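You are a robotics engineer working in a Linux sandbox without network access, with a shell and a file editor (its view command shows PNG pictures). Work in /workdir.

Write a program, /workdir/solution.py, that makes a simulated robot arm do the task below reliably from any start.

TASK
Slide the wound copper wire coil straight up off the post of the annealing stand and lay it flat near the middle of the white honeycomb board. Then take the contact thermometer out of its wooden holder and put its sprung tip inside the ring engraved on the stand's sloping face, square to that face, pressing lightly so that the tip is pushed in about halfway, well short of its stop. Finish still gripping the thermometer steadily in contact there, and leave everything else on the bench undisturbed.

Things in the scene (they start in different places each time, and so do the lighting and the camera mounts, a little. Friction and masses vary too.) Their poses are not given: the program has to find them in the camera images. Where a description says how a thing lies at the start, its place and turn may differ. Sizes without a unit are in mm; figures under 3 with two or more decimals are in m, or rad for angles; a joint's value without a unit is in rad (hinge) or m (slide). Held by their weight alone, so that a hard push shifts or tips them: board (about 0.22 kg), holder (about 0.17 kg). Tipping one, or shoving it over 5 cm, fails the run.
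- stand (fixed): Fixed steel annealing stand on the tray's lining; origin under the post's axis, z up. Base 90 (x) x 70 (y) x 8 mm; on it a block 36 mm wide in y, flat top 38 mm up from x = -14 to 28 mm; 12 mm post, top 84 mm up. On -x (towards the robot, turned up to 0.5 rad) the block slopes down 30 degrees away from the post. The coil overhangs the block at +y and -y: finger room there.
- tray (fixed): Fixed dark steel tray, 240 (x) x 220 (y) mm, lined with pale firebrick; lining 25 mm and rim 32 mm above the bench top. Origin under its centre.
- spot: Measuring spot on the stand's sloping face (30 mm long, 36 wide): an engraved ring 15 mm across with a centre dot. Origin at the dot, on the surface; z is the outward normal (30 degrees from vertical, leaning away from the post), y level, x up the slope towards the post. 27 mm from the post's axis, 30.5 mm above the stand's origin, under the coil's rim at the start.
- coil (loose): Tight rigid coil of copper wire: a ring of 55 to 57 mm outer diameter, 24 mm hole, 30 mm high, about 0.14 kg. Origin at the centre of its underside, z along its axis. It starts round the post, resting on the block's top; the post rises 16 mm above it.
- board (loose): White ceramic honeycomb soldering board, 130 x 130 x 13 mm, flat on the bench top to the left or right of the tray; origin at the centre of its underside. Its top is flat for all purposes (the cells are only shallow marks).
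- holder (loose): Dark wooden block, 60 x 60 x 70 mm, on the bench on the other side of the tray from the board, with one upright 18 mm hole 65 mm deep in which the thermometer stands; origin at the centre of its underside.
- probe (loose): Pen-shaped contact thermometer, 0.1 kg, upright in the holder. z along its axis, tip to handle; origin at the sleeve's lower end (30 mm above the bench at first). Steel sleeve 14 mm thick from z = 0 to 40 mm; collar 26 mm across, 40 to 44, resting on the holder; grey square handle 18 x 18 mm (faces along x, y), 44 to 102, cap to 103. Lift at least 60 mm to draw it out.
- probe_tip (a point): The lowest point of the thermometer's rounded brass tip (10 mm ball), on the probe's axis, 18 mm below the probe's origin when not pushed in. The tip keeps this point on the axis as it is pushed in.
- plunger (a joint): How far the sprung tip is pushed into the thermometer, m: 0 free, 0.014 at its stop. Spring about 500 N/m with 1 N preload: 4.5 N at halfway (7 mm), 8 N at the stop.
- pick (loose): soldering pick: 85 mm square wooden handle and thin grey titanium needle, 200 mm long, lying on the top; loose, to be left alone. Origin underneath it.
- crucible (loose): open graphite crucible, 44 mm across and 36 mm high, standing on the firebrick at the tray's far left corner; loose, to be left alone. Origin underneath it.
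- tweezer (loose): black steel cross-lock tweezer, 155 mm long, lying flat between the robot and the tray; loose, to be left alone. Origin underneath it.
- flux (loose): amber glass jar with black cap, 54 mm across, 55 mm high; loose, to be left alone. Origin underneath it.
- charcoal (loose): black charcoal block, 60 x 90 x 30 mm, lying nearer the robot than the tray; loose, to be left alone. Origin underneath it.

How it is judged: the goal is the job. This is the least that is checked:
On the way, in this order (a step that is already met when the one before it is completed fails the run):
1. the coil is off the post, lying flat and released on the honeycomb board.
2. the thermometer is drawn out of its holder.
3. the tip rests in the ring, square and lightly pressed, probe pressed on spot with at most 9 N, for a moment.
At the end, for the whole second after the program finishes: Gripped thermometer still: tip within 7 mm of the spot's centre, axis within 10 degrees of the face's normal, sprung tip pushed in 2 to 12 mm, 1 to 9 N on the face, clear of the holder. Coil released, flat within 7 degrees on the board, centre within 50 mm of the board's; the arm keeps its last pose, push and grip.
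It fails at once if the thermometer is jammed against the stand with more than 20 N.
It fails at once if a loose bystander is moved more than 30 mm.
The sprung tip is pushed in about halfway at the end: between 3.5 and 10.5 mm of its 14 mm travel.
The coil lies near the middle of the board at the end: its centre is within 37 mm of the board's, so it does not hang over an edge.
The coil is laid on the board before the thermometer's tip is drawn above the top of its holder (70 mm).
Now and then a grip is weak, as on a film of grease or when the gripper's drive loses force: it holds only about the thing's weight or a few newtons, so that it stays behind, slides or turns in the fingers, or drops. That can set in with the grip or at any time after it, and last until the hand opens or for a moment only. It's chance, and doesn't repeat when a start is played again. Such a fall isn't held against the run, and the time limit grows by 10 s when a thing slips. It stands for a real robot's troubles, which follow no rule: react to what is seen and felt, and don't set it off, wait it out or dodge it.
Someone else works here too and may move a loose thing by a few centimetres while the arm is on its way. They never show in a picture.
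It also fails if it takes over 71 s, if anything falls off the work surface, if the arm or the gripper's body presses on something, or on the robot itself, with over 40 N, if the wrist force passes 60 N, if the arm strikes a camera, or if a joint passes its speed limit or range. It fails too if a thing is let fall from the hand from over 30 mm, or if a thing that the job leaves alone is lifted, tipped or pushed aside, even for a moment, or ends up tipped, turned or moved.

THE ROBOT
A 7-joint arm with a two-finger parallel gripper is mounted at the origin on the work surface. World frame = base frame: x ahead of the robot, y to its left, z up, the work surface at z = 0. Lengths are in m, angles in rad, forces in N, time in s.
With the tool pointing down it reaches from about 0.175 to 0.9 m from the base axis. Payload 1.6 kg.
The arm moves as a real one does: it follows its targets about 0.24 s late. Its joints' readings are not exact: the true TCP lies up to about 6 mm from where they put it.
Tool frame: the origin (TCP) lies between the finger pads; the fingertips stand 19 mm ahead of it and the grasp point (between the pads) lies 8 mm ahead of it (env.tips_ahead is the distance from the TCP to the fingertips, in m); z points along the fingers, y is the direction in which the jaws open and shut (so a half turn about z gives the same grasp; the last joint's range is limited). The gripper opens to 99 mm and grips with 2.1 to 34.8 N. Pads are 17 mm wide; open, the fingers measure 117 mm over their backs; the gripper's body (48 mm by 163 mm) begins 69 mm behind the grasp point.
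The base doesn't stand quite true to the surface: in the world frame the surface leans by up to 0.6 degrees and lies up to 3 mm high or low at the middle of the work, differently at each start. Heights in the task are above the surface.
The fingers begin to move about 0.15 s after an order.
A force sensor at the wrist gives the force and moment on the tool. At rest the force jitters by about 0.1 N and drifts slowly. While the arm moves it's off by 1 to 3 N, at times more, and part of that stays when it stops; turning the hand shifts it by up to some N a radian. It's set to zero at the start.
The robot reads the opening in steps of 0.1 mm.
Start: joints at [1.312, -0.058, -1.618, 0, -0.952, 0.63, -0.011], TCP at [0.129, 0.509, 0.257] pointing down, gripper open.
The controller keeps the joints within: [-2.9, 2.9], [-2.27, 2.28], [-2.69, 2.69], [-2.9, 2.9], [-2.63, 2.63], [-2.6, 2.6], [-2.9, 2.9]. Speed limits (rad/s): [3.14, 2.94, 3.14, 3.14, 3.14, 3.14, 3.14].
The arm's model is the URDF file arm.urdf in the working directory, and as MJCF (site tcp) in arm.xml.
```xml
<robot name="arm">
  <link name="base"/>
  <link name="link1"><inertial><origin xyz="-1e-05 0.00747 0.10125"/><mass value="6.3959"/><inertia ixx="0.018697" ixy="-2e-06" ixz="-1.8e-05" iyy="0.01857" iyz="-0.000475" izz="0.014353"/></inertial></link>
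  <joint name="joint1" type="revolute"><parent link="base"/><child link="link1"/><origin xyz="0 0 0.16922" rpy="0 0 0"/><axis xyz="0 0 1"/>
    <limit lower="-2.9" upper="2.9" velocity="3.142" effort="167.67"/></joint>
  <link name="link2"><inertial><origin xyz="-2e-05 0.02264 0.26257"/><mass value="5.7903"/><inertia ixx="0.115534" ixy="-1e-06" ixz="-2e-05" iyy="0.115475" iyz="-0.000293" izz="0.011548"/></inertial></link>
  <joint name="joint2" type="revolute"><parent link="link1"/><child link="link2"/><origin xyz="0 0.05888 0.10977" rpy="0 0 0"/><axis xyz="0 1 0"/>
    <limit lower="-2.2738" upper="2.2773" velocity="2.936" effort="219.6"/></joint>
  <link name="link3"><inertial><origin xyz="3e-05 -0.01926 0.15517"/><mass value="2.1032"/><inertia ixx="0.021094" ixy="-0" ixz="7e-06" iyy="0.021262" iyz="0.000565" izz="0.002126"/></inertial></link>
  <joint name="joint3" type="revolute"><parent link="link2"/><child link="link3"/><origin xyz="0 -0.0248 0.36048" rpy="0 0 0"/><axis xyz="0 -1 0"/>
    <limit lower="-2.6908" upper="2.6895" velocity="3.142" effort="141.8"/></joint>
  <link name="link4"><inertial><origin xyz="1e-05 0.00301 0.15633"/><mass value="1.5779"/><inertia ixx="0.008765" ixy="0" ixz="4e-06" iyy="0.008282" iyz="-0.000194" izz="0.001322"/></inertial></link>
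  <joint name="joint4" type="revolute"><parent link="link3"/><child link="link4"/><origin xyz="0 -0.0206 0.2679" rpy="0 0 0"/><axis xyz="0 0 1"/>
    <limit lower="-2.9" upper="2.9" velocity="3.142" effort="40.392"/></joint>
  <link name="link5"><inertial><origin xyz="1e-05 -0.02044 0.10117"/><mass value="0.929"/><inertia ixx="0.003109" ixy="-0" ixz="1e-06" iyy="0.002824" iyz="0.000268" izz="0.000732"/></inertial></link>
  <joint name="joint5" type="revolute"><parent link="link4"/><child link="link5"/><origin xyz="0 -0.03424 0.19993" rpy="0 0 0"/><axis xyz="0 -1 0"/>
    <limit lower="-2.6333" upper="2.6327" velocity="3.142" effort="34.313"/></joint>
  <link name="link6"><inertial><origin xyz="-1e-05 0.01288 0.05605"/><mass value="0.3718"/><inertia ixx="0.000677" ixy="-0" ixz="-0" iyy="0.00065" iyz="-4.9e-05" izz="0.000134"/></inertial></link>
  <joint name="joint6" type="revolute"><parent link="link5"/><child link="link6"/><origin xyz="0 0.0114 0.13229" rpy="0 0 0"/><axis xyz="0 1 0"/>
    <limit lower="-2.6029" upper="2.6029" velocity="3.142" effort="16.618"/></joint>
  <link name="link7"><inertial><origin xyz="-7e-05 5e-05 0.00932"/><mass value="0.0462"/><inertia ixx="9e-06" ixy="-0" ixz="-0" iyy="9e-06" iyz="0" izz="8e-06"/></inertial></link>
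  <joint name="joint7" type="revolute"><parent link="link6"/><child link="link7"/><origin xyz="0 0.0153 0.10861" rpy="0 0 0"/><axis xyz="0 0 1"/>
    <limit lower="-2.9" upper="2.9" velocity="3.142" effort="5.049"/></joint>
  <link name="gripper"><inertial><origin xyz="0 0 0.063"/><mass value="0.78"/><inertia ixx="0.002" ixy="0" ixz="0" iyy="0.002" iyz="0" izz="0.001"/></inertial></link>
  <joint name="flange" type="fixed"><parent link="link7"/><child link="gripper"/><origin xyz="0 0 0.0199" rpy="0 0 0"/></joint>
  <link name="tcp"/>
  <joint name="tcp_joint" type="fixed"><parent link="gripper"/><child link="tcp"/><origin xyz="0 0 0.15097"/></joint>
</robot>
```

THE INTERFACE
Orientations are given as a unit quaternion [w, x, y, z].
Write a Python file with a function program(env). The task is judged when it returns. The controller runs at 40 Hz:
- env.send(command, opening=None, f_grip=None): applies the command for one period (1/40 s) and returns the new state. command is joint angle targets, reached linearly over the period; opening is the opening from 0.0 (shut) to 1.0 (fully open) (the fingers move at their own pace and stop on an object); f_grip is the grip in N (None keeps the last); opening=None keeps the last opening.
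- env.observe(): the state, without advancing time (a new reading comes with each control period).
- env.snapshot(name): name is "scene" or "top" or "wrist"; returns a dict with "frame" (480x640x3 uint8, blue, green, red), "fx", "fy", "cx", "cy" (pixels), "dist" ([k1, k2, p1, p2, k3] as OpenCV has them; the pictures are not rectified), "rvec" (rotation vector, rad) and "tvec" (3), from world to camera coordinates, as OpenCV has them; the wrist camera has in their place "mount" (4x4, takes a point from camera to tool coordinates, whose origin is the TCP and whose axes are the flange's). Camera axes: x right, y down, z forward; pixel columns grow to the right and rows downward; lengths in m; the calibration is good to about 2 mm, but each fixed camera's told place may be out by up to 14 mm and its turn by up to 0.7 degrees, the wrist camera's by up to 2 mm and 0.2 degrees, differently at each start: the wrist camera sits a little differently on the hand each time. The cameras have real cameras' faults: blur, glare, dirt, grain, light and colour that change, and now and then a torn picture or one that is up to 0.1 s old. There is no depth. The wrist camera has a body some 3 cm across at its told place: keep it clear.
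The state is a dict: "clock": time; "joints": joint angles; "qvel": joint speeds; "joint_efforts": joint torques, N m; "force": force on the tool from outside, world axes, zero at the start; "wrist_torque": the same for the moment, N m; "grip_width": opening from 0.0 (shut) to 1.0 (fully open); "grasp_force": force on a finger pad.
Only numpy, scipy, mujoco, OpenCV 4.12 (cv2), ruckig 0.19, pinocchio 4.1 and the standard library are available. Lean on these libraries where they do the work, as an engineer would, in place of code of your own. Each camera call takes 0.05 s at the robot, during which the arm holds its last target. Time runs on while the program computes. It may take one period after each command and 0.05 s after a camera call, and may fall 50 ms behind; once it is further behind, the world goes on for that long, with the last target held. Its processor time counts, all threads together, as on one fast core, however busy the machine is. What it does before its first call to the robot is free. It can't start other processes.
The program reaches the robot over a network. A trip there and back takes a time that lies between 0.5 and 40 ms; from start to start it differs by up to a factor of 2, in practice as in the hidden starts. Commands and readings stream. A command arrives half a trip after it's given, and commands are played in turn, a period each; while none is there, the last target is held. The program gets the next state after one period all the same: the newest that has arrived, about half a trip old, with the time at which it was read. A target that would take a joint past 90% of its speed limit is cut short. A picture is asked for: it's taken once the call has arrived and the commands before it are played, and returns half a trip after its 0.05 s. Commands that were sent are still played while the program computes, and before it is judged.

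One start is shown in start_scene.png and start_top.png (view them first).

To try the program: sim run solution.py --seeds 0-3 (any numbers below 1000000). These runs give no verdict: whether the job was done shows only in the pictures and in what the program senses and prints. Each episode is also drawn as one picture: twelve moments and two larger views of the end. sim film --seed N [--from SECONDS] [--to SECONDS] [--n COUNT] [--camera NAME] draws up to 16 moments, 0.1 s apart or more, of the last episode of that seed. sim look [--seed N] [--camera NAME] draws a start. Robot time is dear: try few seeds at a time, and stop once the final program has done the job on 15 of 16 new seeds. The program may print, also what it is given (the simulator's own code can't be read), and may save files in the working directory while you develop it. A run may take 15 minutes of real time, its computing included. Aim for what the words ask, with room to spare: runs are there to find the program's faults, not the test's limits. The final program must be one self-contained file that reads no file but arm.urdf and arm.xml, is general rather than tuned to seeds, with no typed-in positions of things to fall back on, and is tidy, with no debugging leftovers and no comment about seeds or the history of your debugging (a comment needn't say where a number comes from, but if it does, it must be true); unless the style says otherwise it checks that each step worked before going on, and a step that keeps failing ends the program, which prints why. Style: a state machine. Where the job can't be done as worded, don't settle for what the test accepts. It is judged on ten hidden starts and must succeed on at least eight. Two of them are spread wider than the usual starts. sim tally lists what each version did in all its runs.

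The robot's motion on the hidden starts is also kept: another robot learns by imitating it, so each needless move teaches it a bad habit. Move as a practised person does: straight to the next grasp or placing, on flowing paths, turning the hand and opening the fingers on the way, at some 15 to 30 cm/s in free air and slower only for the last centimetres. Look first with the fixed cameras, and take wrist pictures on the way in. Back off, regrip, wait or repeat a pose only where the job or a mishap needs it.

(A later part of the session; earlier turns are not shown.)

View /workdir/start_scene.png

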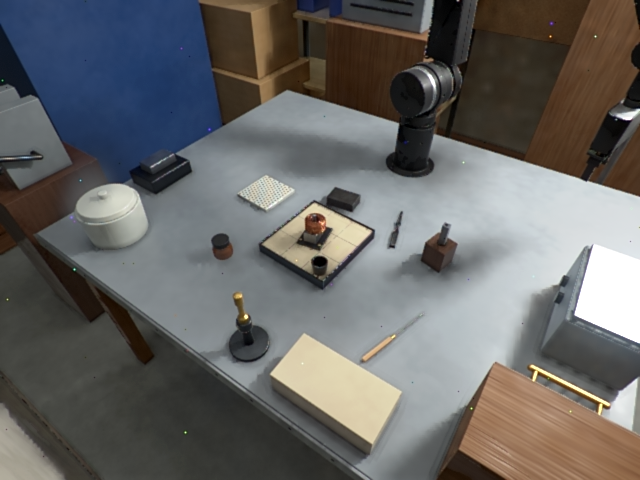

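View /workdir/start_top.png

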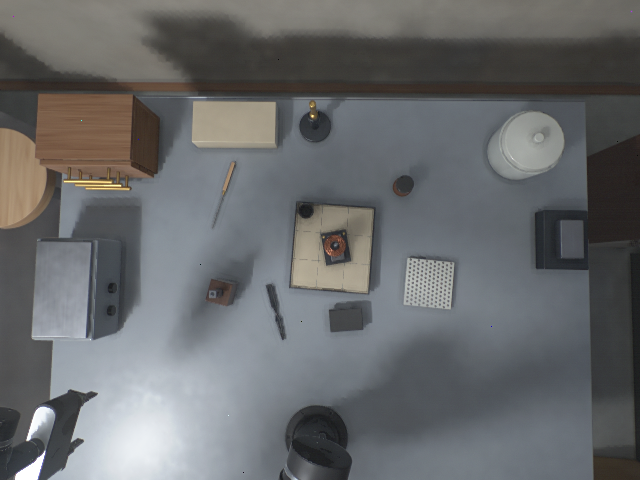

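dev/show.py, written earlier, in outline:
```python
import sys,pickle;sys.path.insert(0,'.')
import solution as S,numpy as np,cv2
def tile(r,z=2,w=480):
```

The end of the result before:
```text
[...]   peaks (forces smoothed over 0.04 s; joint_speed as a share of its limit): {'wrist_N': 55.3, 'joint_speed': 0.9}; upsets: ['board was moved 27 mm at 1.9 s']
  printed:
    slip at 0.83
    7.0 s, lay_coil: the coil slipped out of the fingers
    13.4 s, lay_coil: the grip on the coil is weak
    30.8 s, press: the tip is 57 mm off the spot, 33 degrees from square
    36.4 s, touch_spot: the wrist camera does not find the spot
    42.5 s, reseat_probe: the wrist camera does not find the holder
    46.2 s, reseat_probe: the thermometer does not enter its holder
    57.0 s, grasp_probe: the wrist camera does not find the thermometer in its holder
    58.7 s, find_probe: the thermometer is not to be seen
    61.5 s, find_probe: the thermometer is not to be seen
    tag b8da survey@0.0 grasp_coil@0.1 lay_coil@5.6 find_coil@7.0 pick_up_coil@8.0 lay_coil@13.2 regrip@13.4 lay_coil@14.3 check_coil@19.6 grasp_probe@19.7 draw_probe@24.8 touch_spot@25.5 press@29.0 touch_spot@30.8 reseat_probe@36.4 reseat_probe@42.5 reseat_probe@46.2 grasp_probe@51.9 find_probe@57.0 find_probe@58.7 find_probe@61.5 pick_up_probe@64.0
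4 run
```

```bash
cd /workdir; python dev/show.py ece9:7:13 13f9:7:13 2e74:7:15 b8da:7:35; sim film --seed 22 --from 7 --to 13 --n 8; sim film --seed 23 --from 24 --to 36 --n 12 --camera wrist
```

View /workdir/pics/z.png

```text
ece9 7.04 COIL [ 473.9 -251.9  168.9] [ 22.  -51.3   0.1] 0.21 | BOARD [ 449.5 -252.2    0.5] [-12.1  -0.   -0. ] 0.89 |
ece9 8.26 COIL [ 481.9 -227.2   24.5] [ 0.   4.3 -0.4] 0.79 |
ece9 8.89 COIL [ 481.4 -223.7   22.5] [-0.2  0.6  1.3] 0.59 |
ece9 9.62 COIL [ 482.5 -225.7   25.9] [ 0.3 -0.2 -0.2] 0.51 |
13f9 7.85 COIL [ 631.7 -117.8   42.1] [-0.5  0.7 -1.4] 0.94 |
13f9 7.85 COIL [ 632.  -117.8   43.3] [14.3  0.9 -0.4] 0.77 |
13f9 9.32 COIL [ 632.5 -116.6   42.8] [15.   1.3 -0.1] 0.77 |
2e74 7.33 COIL [ 391.6 -335.4  169.7] [-17.9 -31.    0. ] 0.19 | BOARD [ 383.9 -360.2   -2.6] [ 5.3 -0.   0. ] 1.00 |
2e74 8.41 COIL [ 403.2 -209.1   12.9] [-0.5  0.2 -0.2] 0.91 |
2e74 9.65 COIL [ 403.3 -210.3   12.2] [-56.6  -2.7  -1.3] 0.77 |
2e74 10.12 COIL [ 403.8 -209.3   12.7] [-58.4  -2.   -1. ] 0.80 |
2e74 13.26 COIL [ 404.2 -208.6   13.1] [-0.   2.2 -0.1] 0.81 |
2e74 13.26 COIL [ 403.5 -210.3   12.3] [-57.4  -2.1  -1.8] 0.76 |
2e74 14.66 COIL [ 403.6 -209.3   12.4] [-57.4  -2.1  -1.4] 0.76 |
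b8da 7.96 COIL [618.    3.   55.4] [ 0.1  0.7 -0.7] 0.67 |
b8da 7.96 COIL [617.3   2.7  52.7] [-86.4  -1.9  -1. ] 0.70 |
b8da 10.75 COIL [616.1   1.7  53.4] [-85.7   0.4   1.1] 0.67 |
b8da 16.13 COIL [543.2 183.1 140.6] [-85.8 -10.3  -0.1] 0.73 | BOARD [554.6 217.5   2.9] [-6.9 -0.  -0. ] 0.87 |
b8da 16.73 COIL [539.8 213.1 108.2] [-86.    3.   -0.1] 0.70 | BOARD [555.1 230.3   3.3] [-6.9  0.  -0. ] 0.96 |
b8da 17.04 COIL [551.7 218.   90.1] [-85.9 -15.3  -0.1] 0.69 | BOARD [554.9 230.2   2.9] [-7.  0. -0.] 0.84 |
b8da 19.58 COIL [555.7 230.5  29.3] [-86.1  -2.1   1.3] 0.77 |
b8da 22.67 HOLDER [ 562.7 -362.     2.8] [-0.7  0.  -0. ] 0.73 | HANDLE_TOP [ 563.9 -360.7  112.8] [-0.8  0.   0. ] 0.74 |
b8da 23.2 HOLDER [ 563.3 -361.9    4.2] [-0.2  0.  -0. ] 0.70 | HANDLE_TOP [ 564.5 -360.4  114.2] [-1.2  0.  -0. ] 0.82 |
b8da 27.01 PROBE [541.9 -95.1 226.2] [ -8.1 -26.5  -0.1] 0.66 | STAND [659.2 -82.   26.5] [-8.7 -0.  -0. ] 0.70 |
b8da 27.49 PROBE [553.6 -66.9 198.7] [ -8.9 -29.8   0.1] 0.50 | STAND [660. -81.  27.] [-9.1 -0.  -0. ] 0.81 |
b8da 30.68 PROBE_BODY [590.8 -68.6 136.2] [-9.1  3.3  0. ] 0.53 | STAND [659.9 -79.7  26.7] [-9.1 -0.  -0. ] 0.74 |
b8da 31.93 PROBE [577.4 -73.7 153.7] [ -9.6 -20.1  -0.5] 0.47 | STAND [658.7 -77.   26.1] [-9. -0. -0.] 0.72 |
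b8da 32.26 PROBE [590.6 -73.4 188.7] [ -9.4 -26.4  -0.2] 0.62 | STAND [658.7 -77.   26.1] [-9. -0. -0.] 0.00 |
b8da 32.49 PROBE [599.6 -73.9 211.8] [ -9.3 -29.7  -0.1] 0.65 | STAND [639.2 -70.3  26.1] [-8.3 -0.  -0. ] 0.08 |
b8da 32.73 PROBE [597.4 -70.3 207.3] [ -9.2 -29.5  -0. ] 0.61 | STAND [658.7 -77.   26.1] [-9. -0. -0.] 0.00 |
b8da 32.96 PROBE [601.8 -70.3 218.4] [ -9.3 -30.8   0.1] 0.60 | STAND [658.7 -77.   26.1] [-9. -0. -0.] 0.00 |
b8da 33.19 PROBE [608.6 -68.  236.1] [ -9.1 -33.1   0.2] 0.64 | STAND [658.7 -77.   26.1] [-9. -0. -0.] 0.00 |
b8da 33.42 PROBE [612.2 -66.2 247.9] [ -9.1 -33.1   0.3] 0.54 | STAND [658.7 -77.   26.1] [-9. -0. -0.] 0.00 |
b8da 33.65 PROBE [614.1 -65.8 252.7] [ -9.1 -33.3   0.3] 0.54 | STAND [658.7 -77.   26.1] [-9. -0. -0.] 0.00 |
picture: /workdir/pics/part_0_22.png
picture: /workdir/pics/part_1_23.png
```

```text
read_image /workdir/pics/z.png failed: ret.returncode=1, ret.stderr=b'convert: the picture is 1920x4320 pixels; each side may be at most 4096\n'
```

```bash
cd /workdir; python dev/show.py ece9:7:9 13f9:7:8 2e74:7:11 b8da:7:32 >/dev/null; python -c "
import cv2;i=cv2.imread('pics/z.png');print(i.shape);cv2.imwrite('pics/z.png',cv2.resize(i,None,fx=.8,fy=.8,interpolation=cv2.INTER_AREA))"
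```

View /workdir/pics/z.png

View /workdir/pics/part_0_22.png

```text
(2880, 1920, 3)
```

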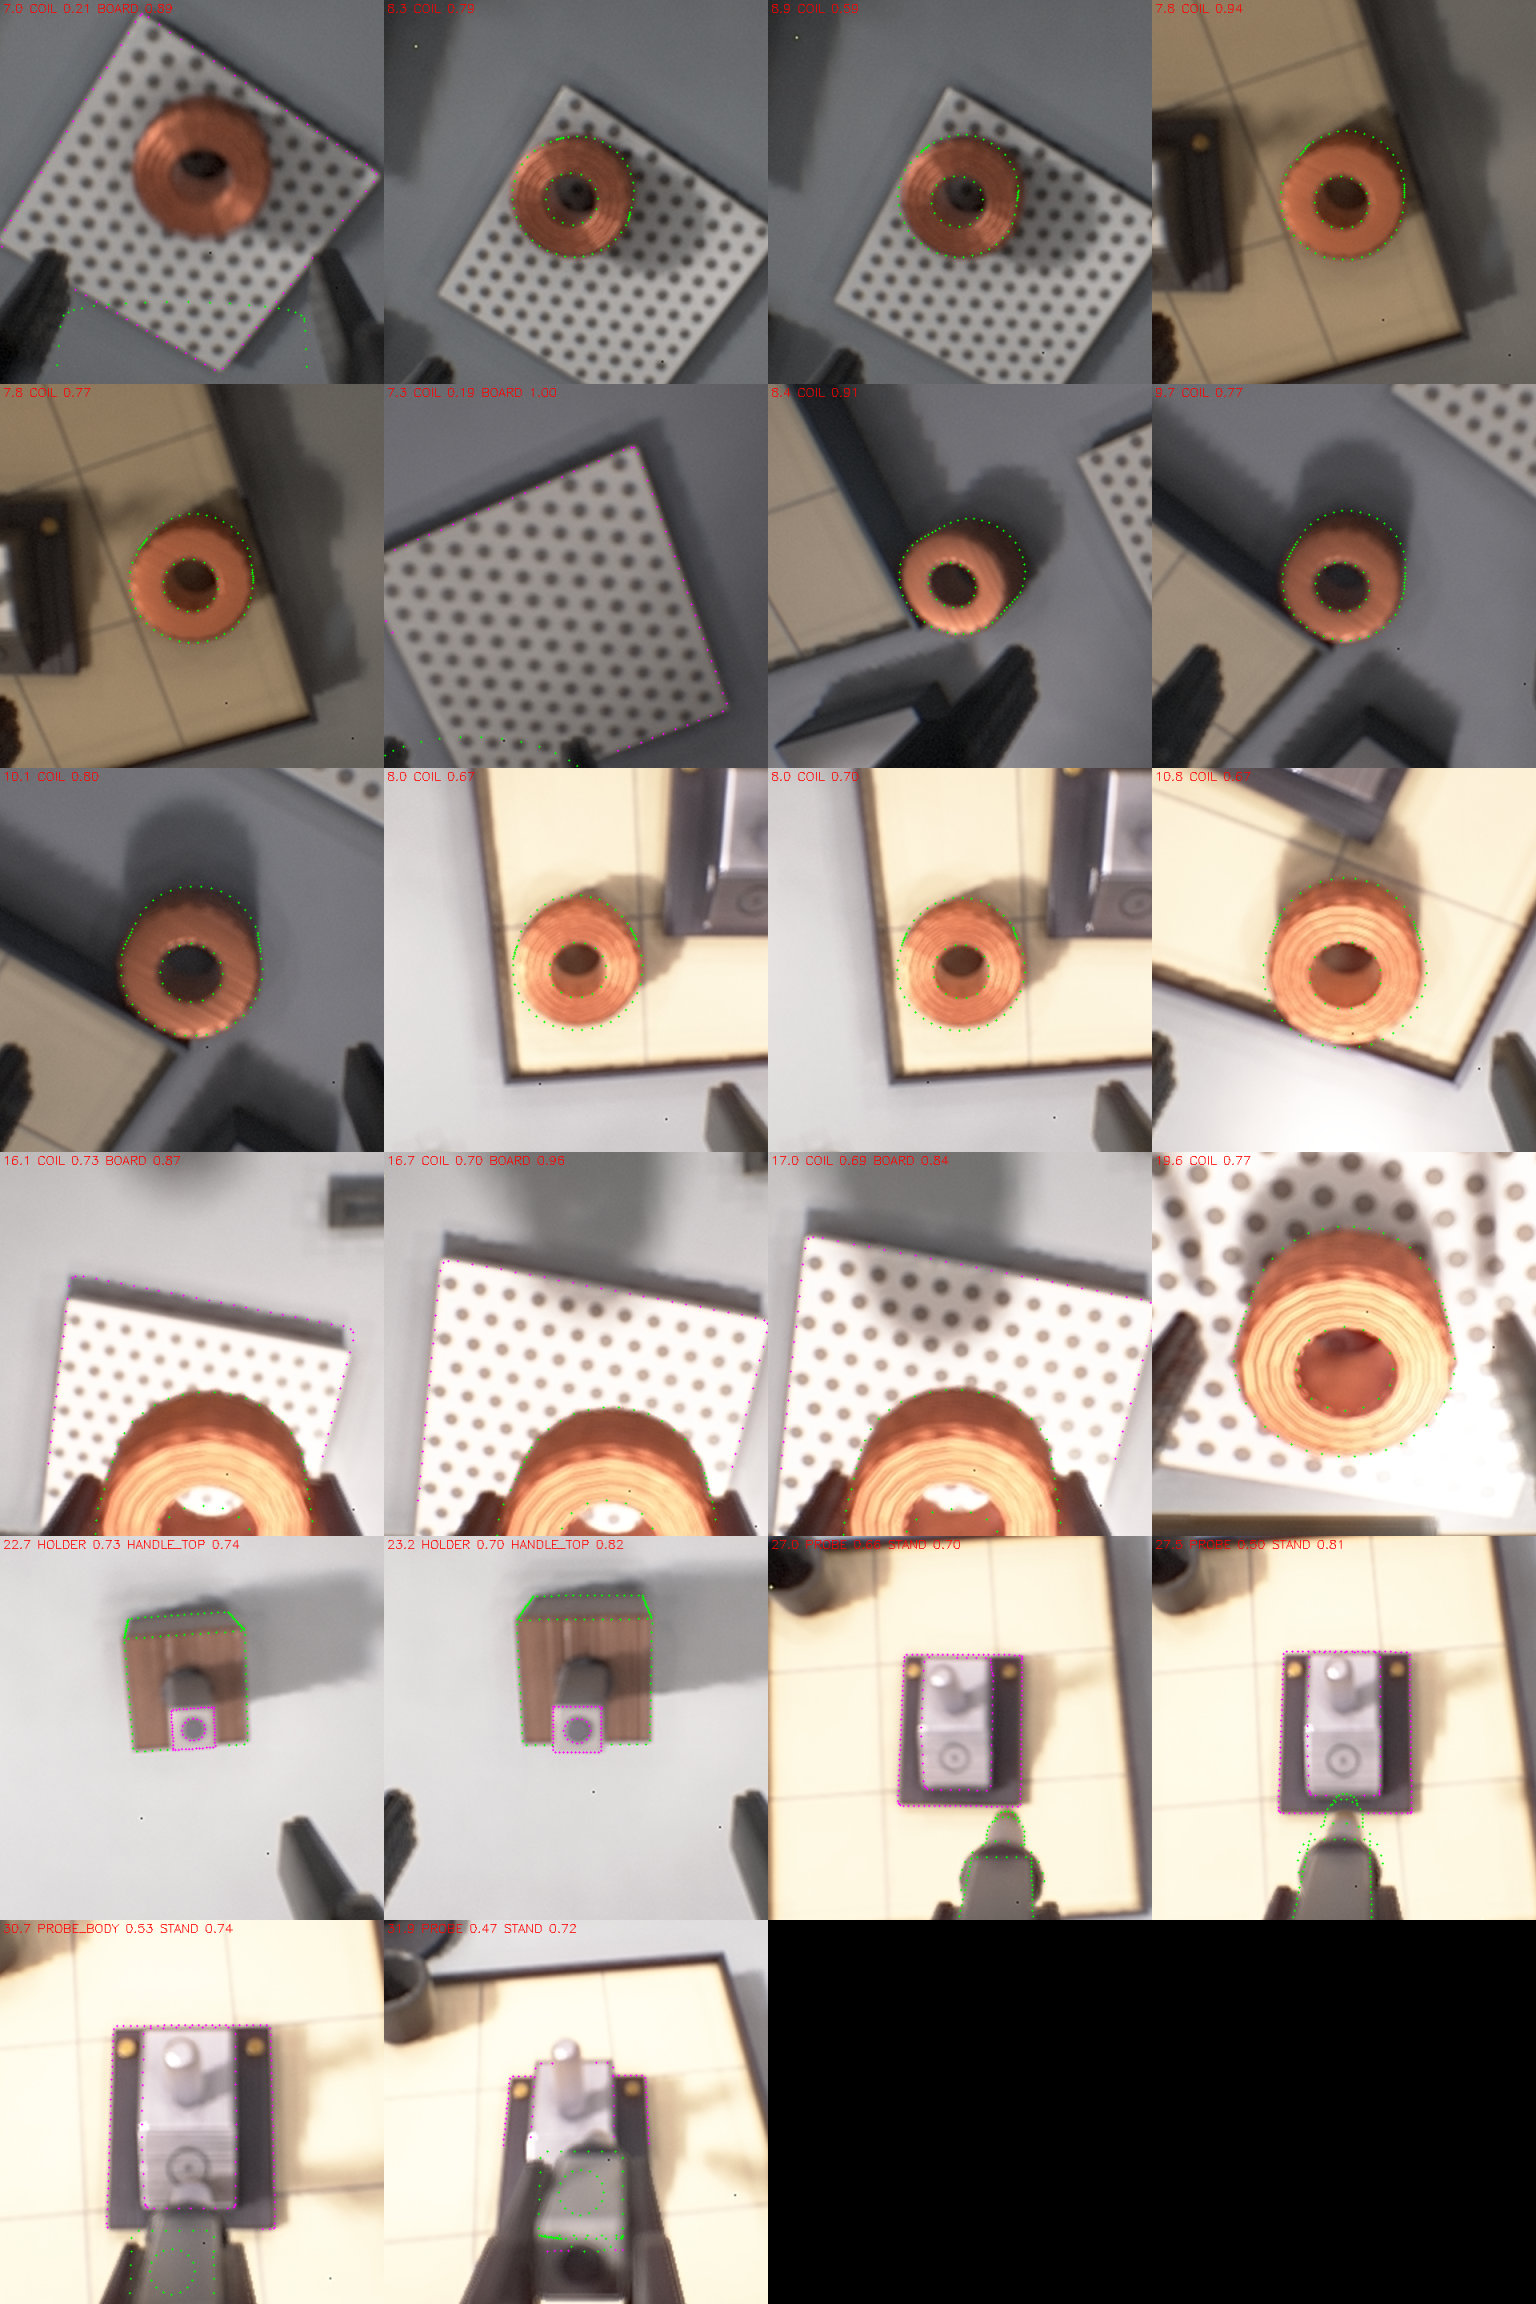

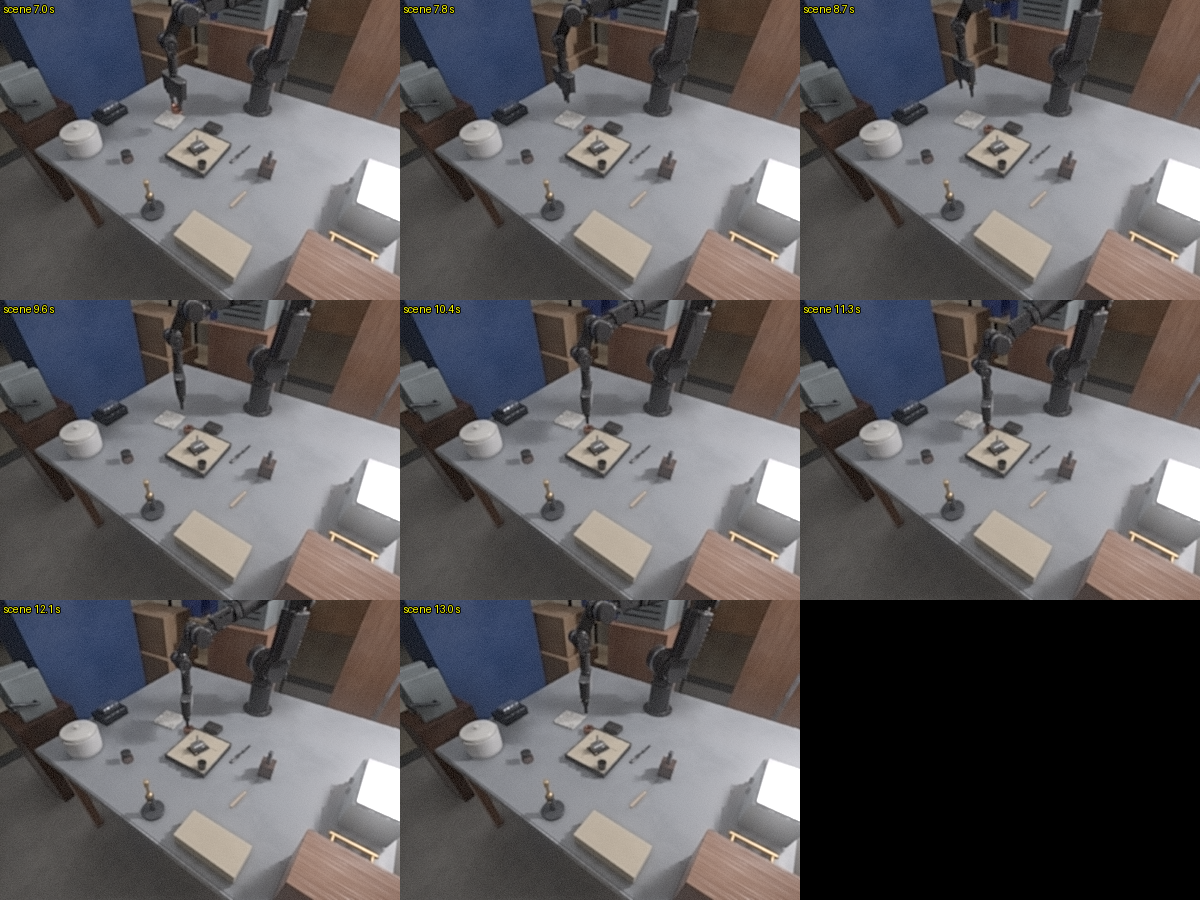

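```bash
cd /workdir; python - <<'E'
import sys,pickle;sys.path.insert(0,'.');sys.path.insert(0,'dev')
import numpy as np,cv2
from show import sheet
L,V,M=pickle.load(open('data/r_b8da.pkl','rb'))
print([(round(l[2]['clock'],2),round(l[2]['grasp_force'],1)) for a,l in zip(L,L[1:]) if abs(a[2]['grasp_force']-l[2]['grasp_force'])>1.5])
R=[r for r in V if 26<r['t']<47]
print([round(r['t'],1) for r in R])
sheet([cv2.resize(r['shot']['frame'][200:440,195:435],None,fx=2,fy=2,interpolation=cv2.INTER_CUBIC) for r in R[:6]+R[11::2]][:12])
E
```

View /workdir/pics/z.png

```text
[(5.48, 25.0), (6.61, 0.0), (13.11, 25.0), (13.31, 14.9), (13.33, 12.5), (13.58, 0.0), (14.18, 25.0), (19.51, 0.0), (24.71, 12.8), (24.73, 25.0), (51.83, 0.0)]
[27.0, 27.5, 30.7, 31.9, 32.3, 32.5, 32.7, 33.0, 33.2, 33.4, 33.6, 38.9, 39.2, 39.5, 39.7, 39.9, 40.2, 40.4, 40.6, 42.5, 43.1]
```

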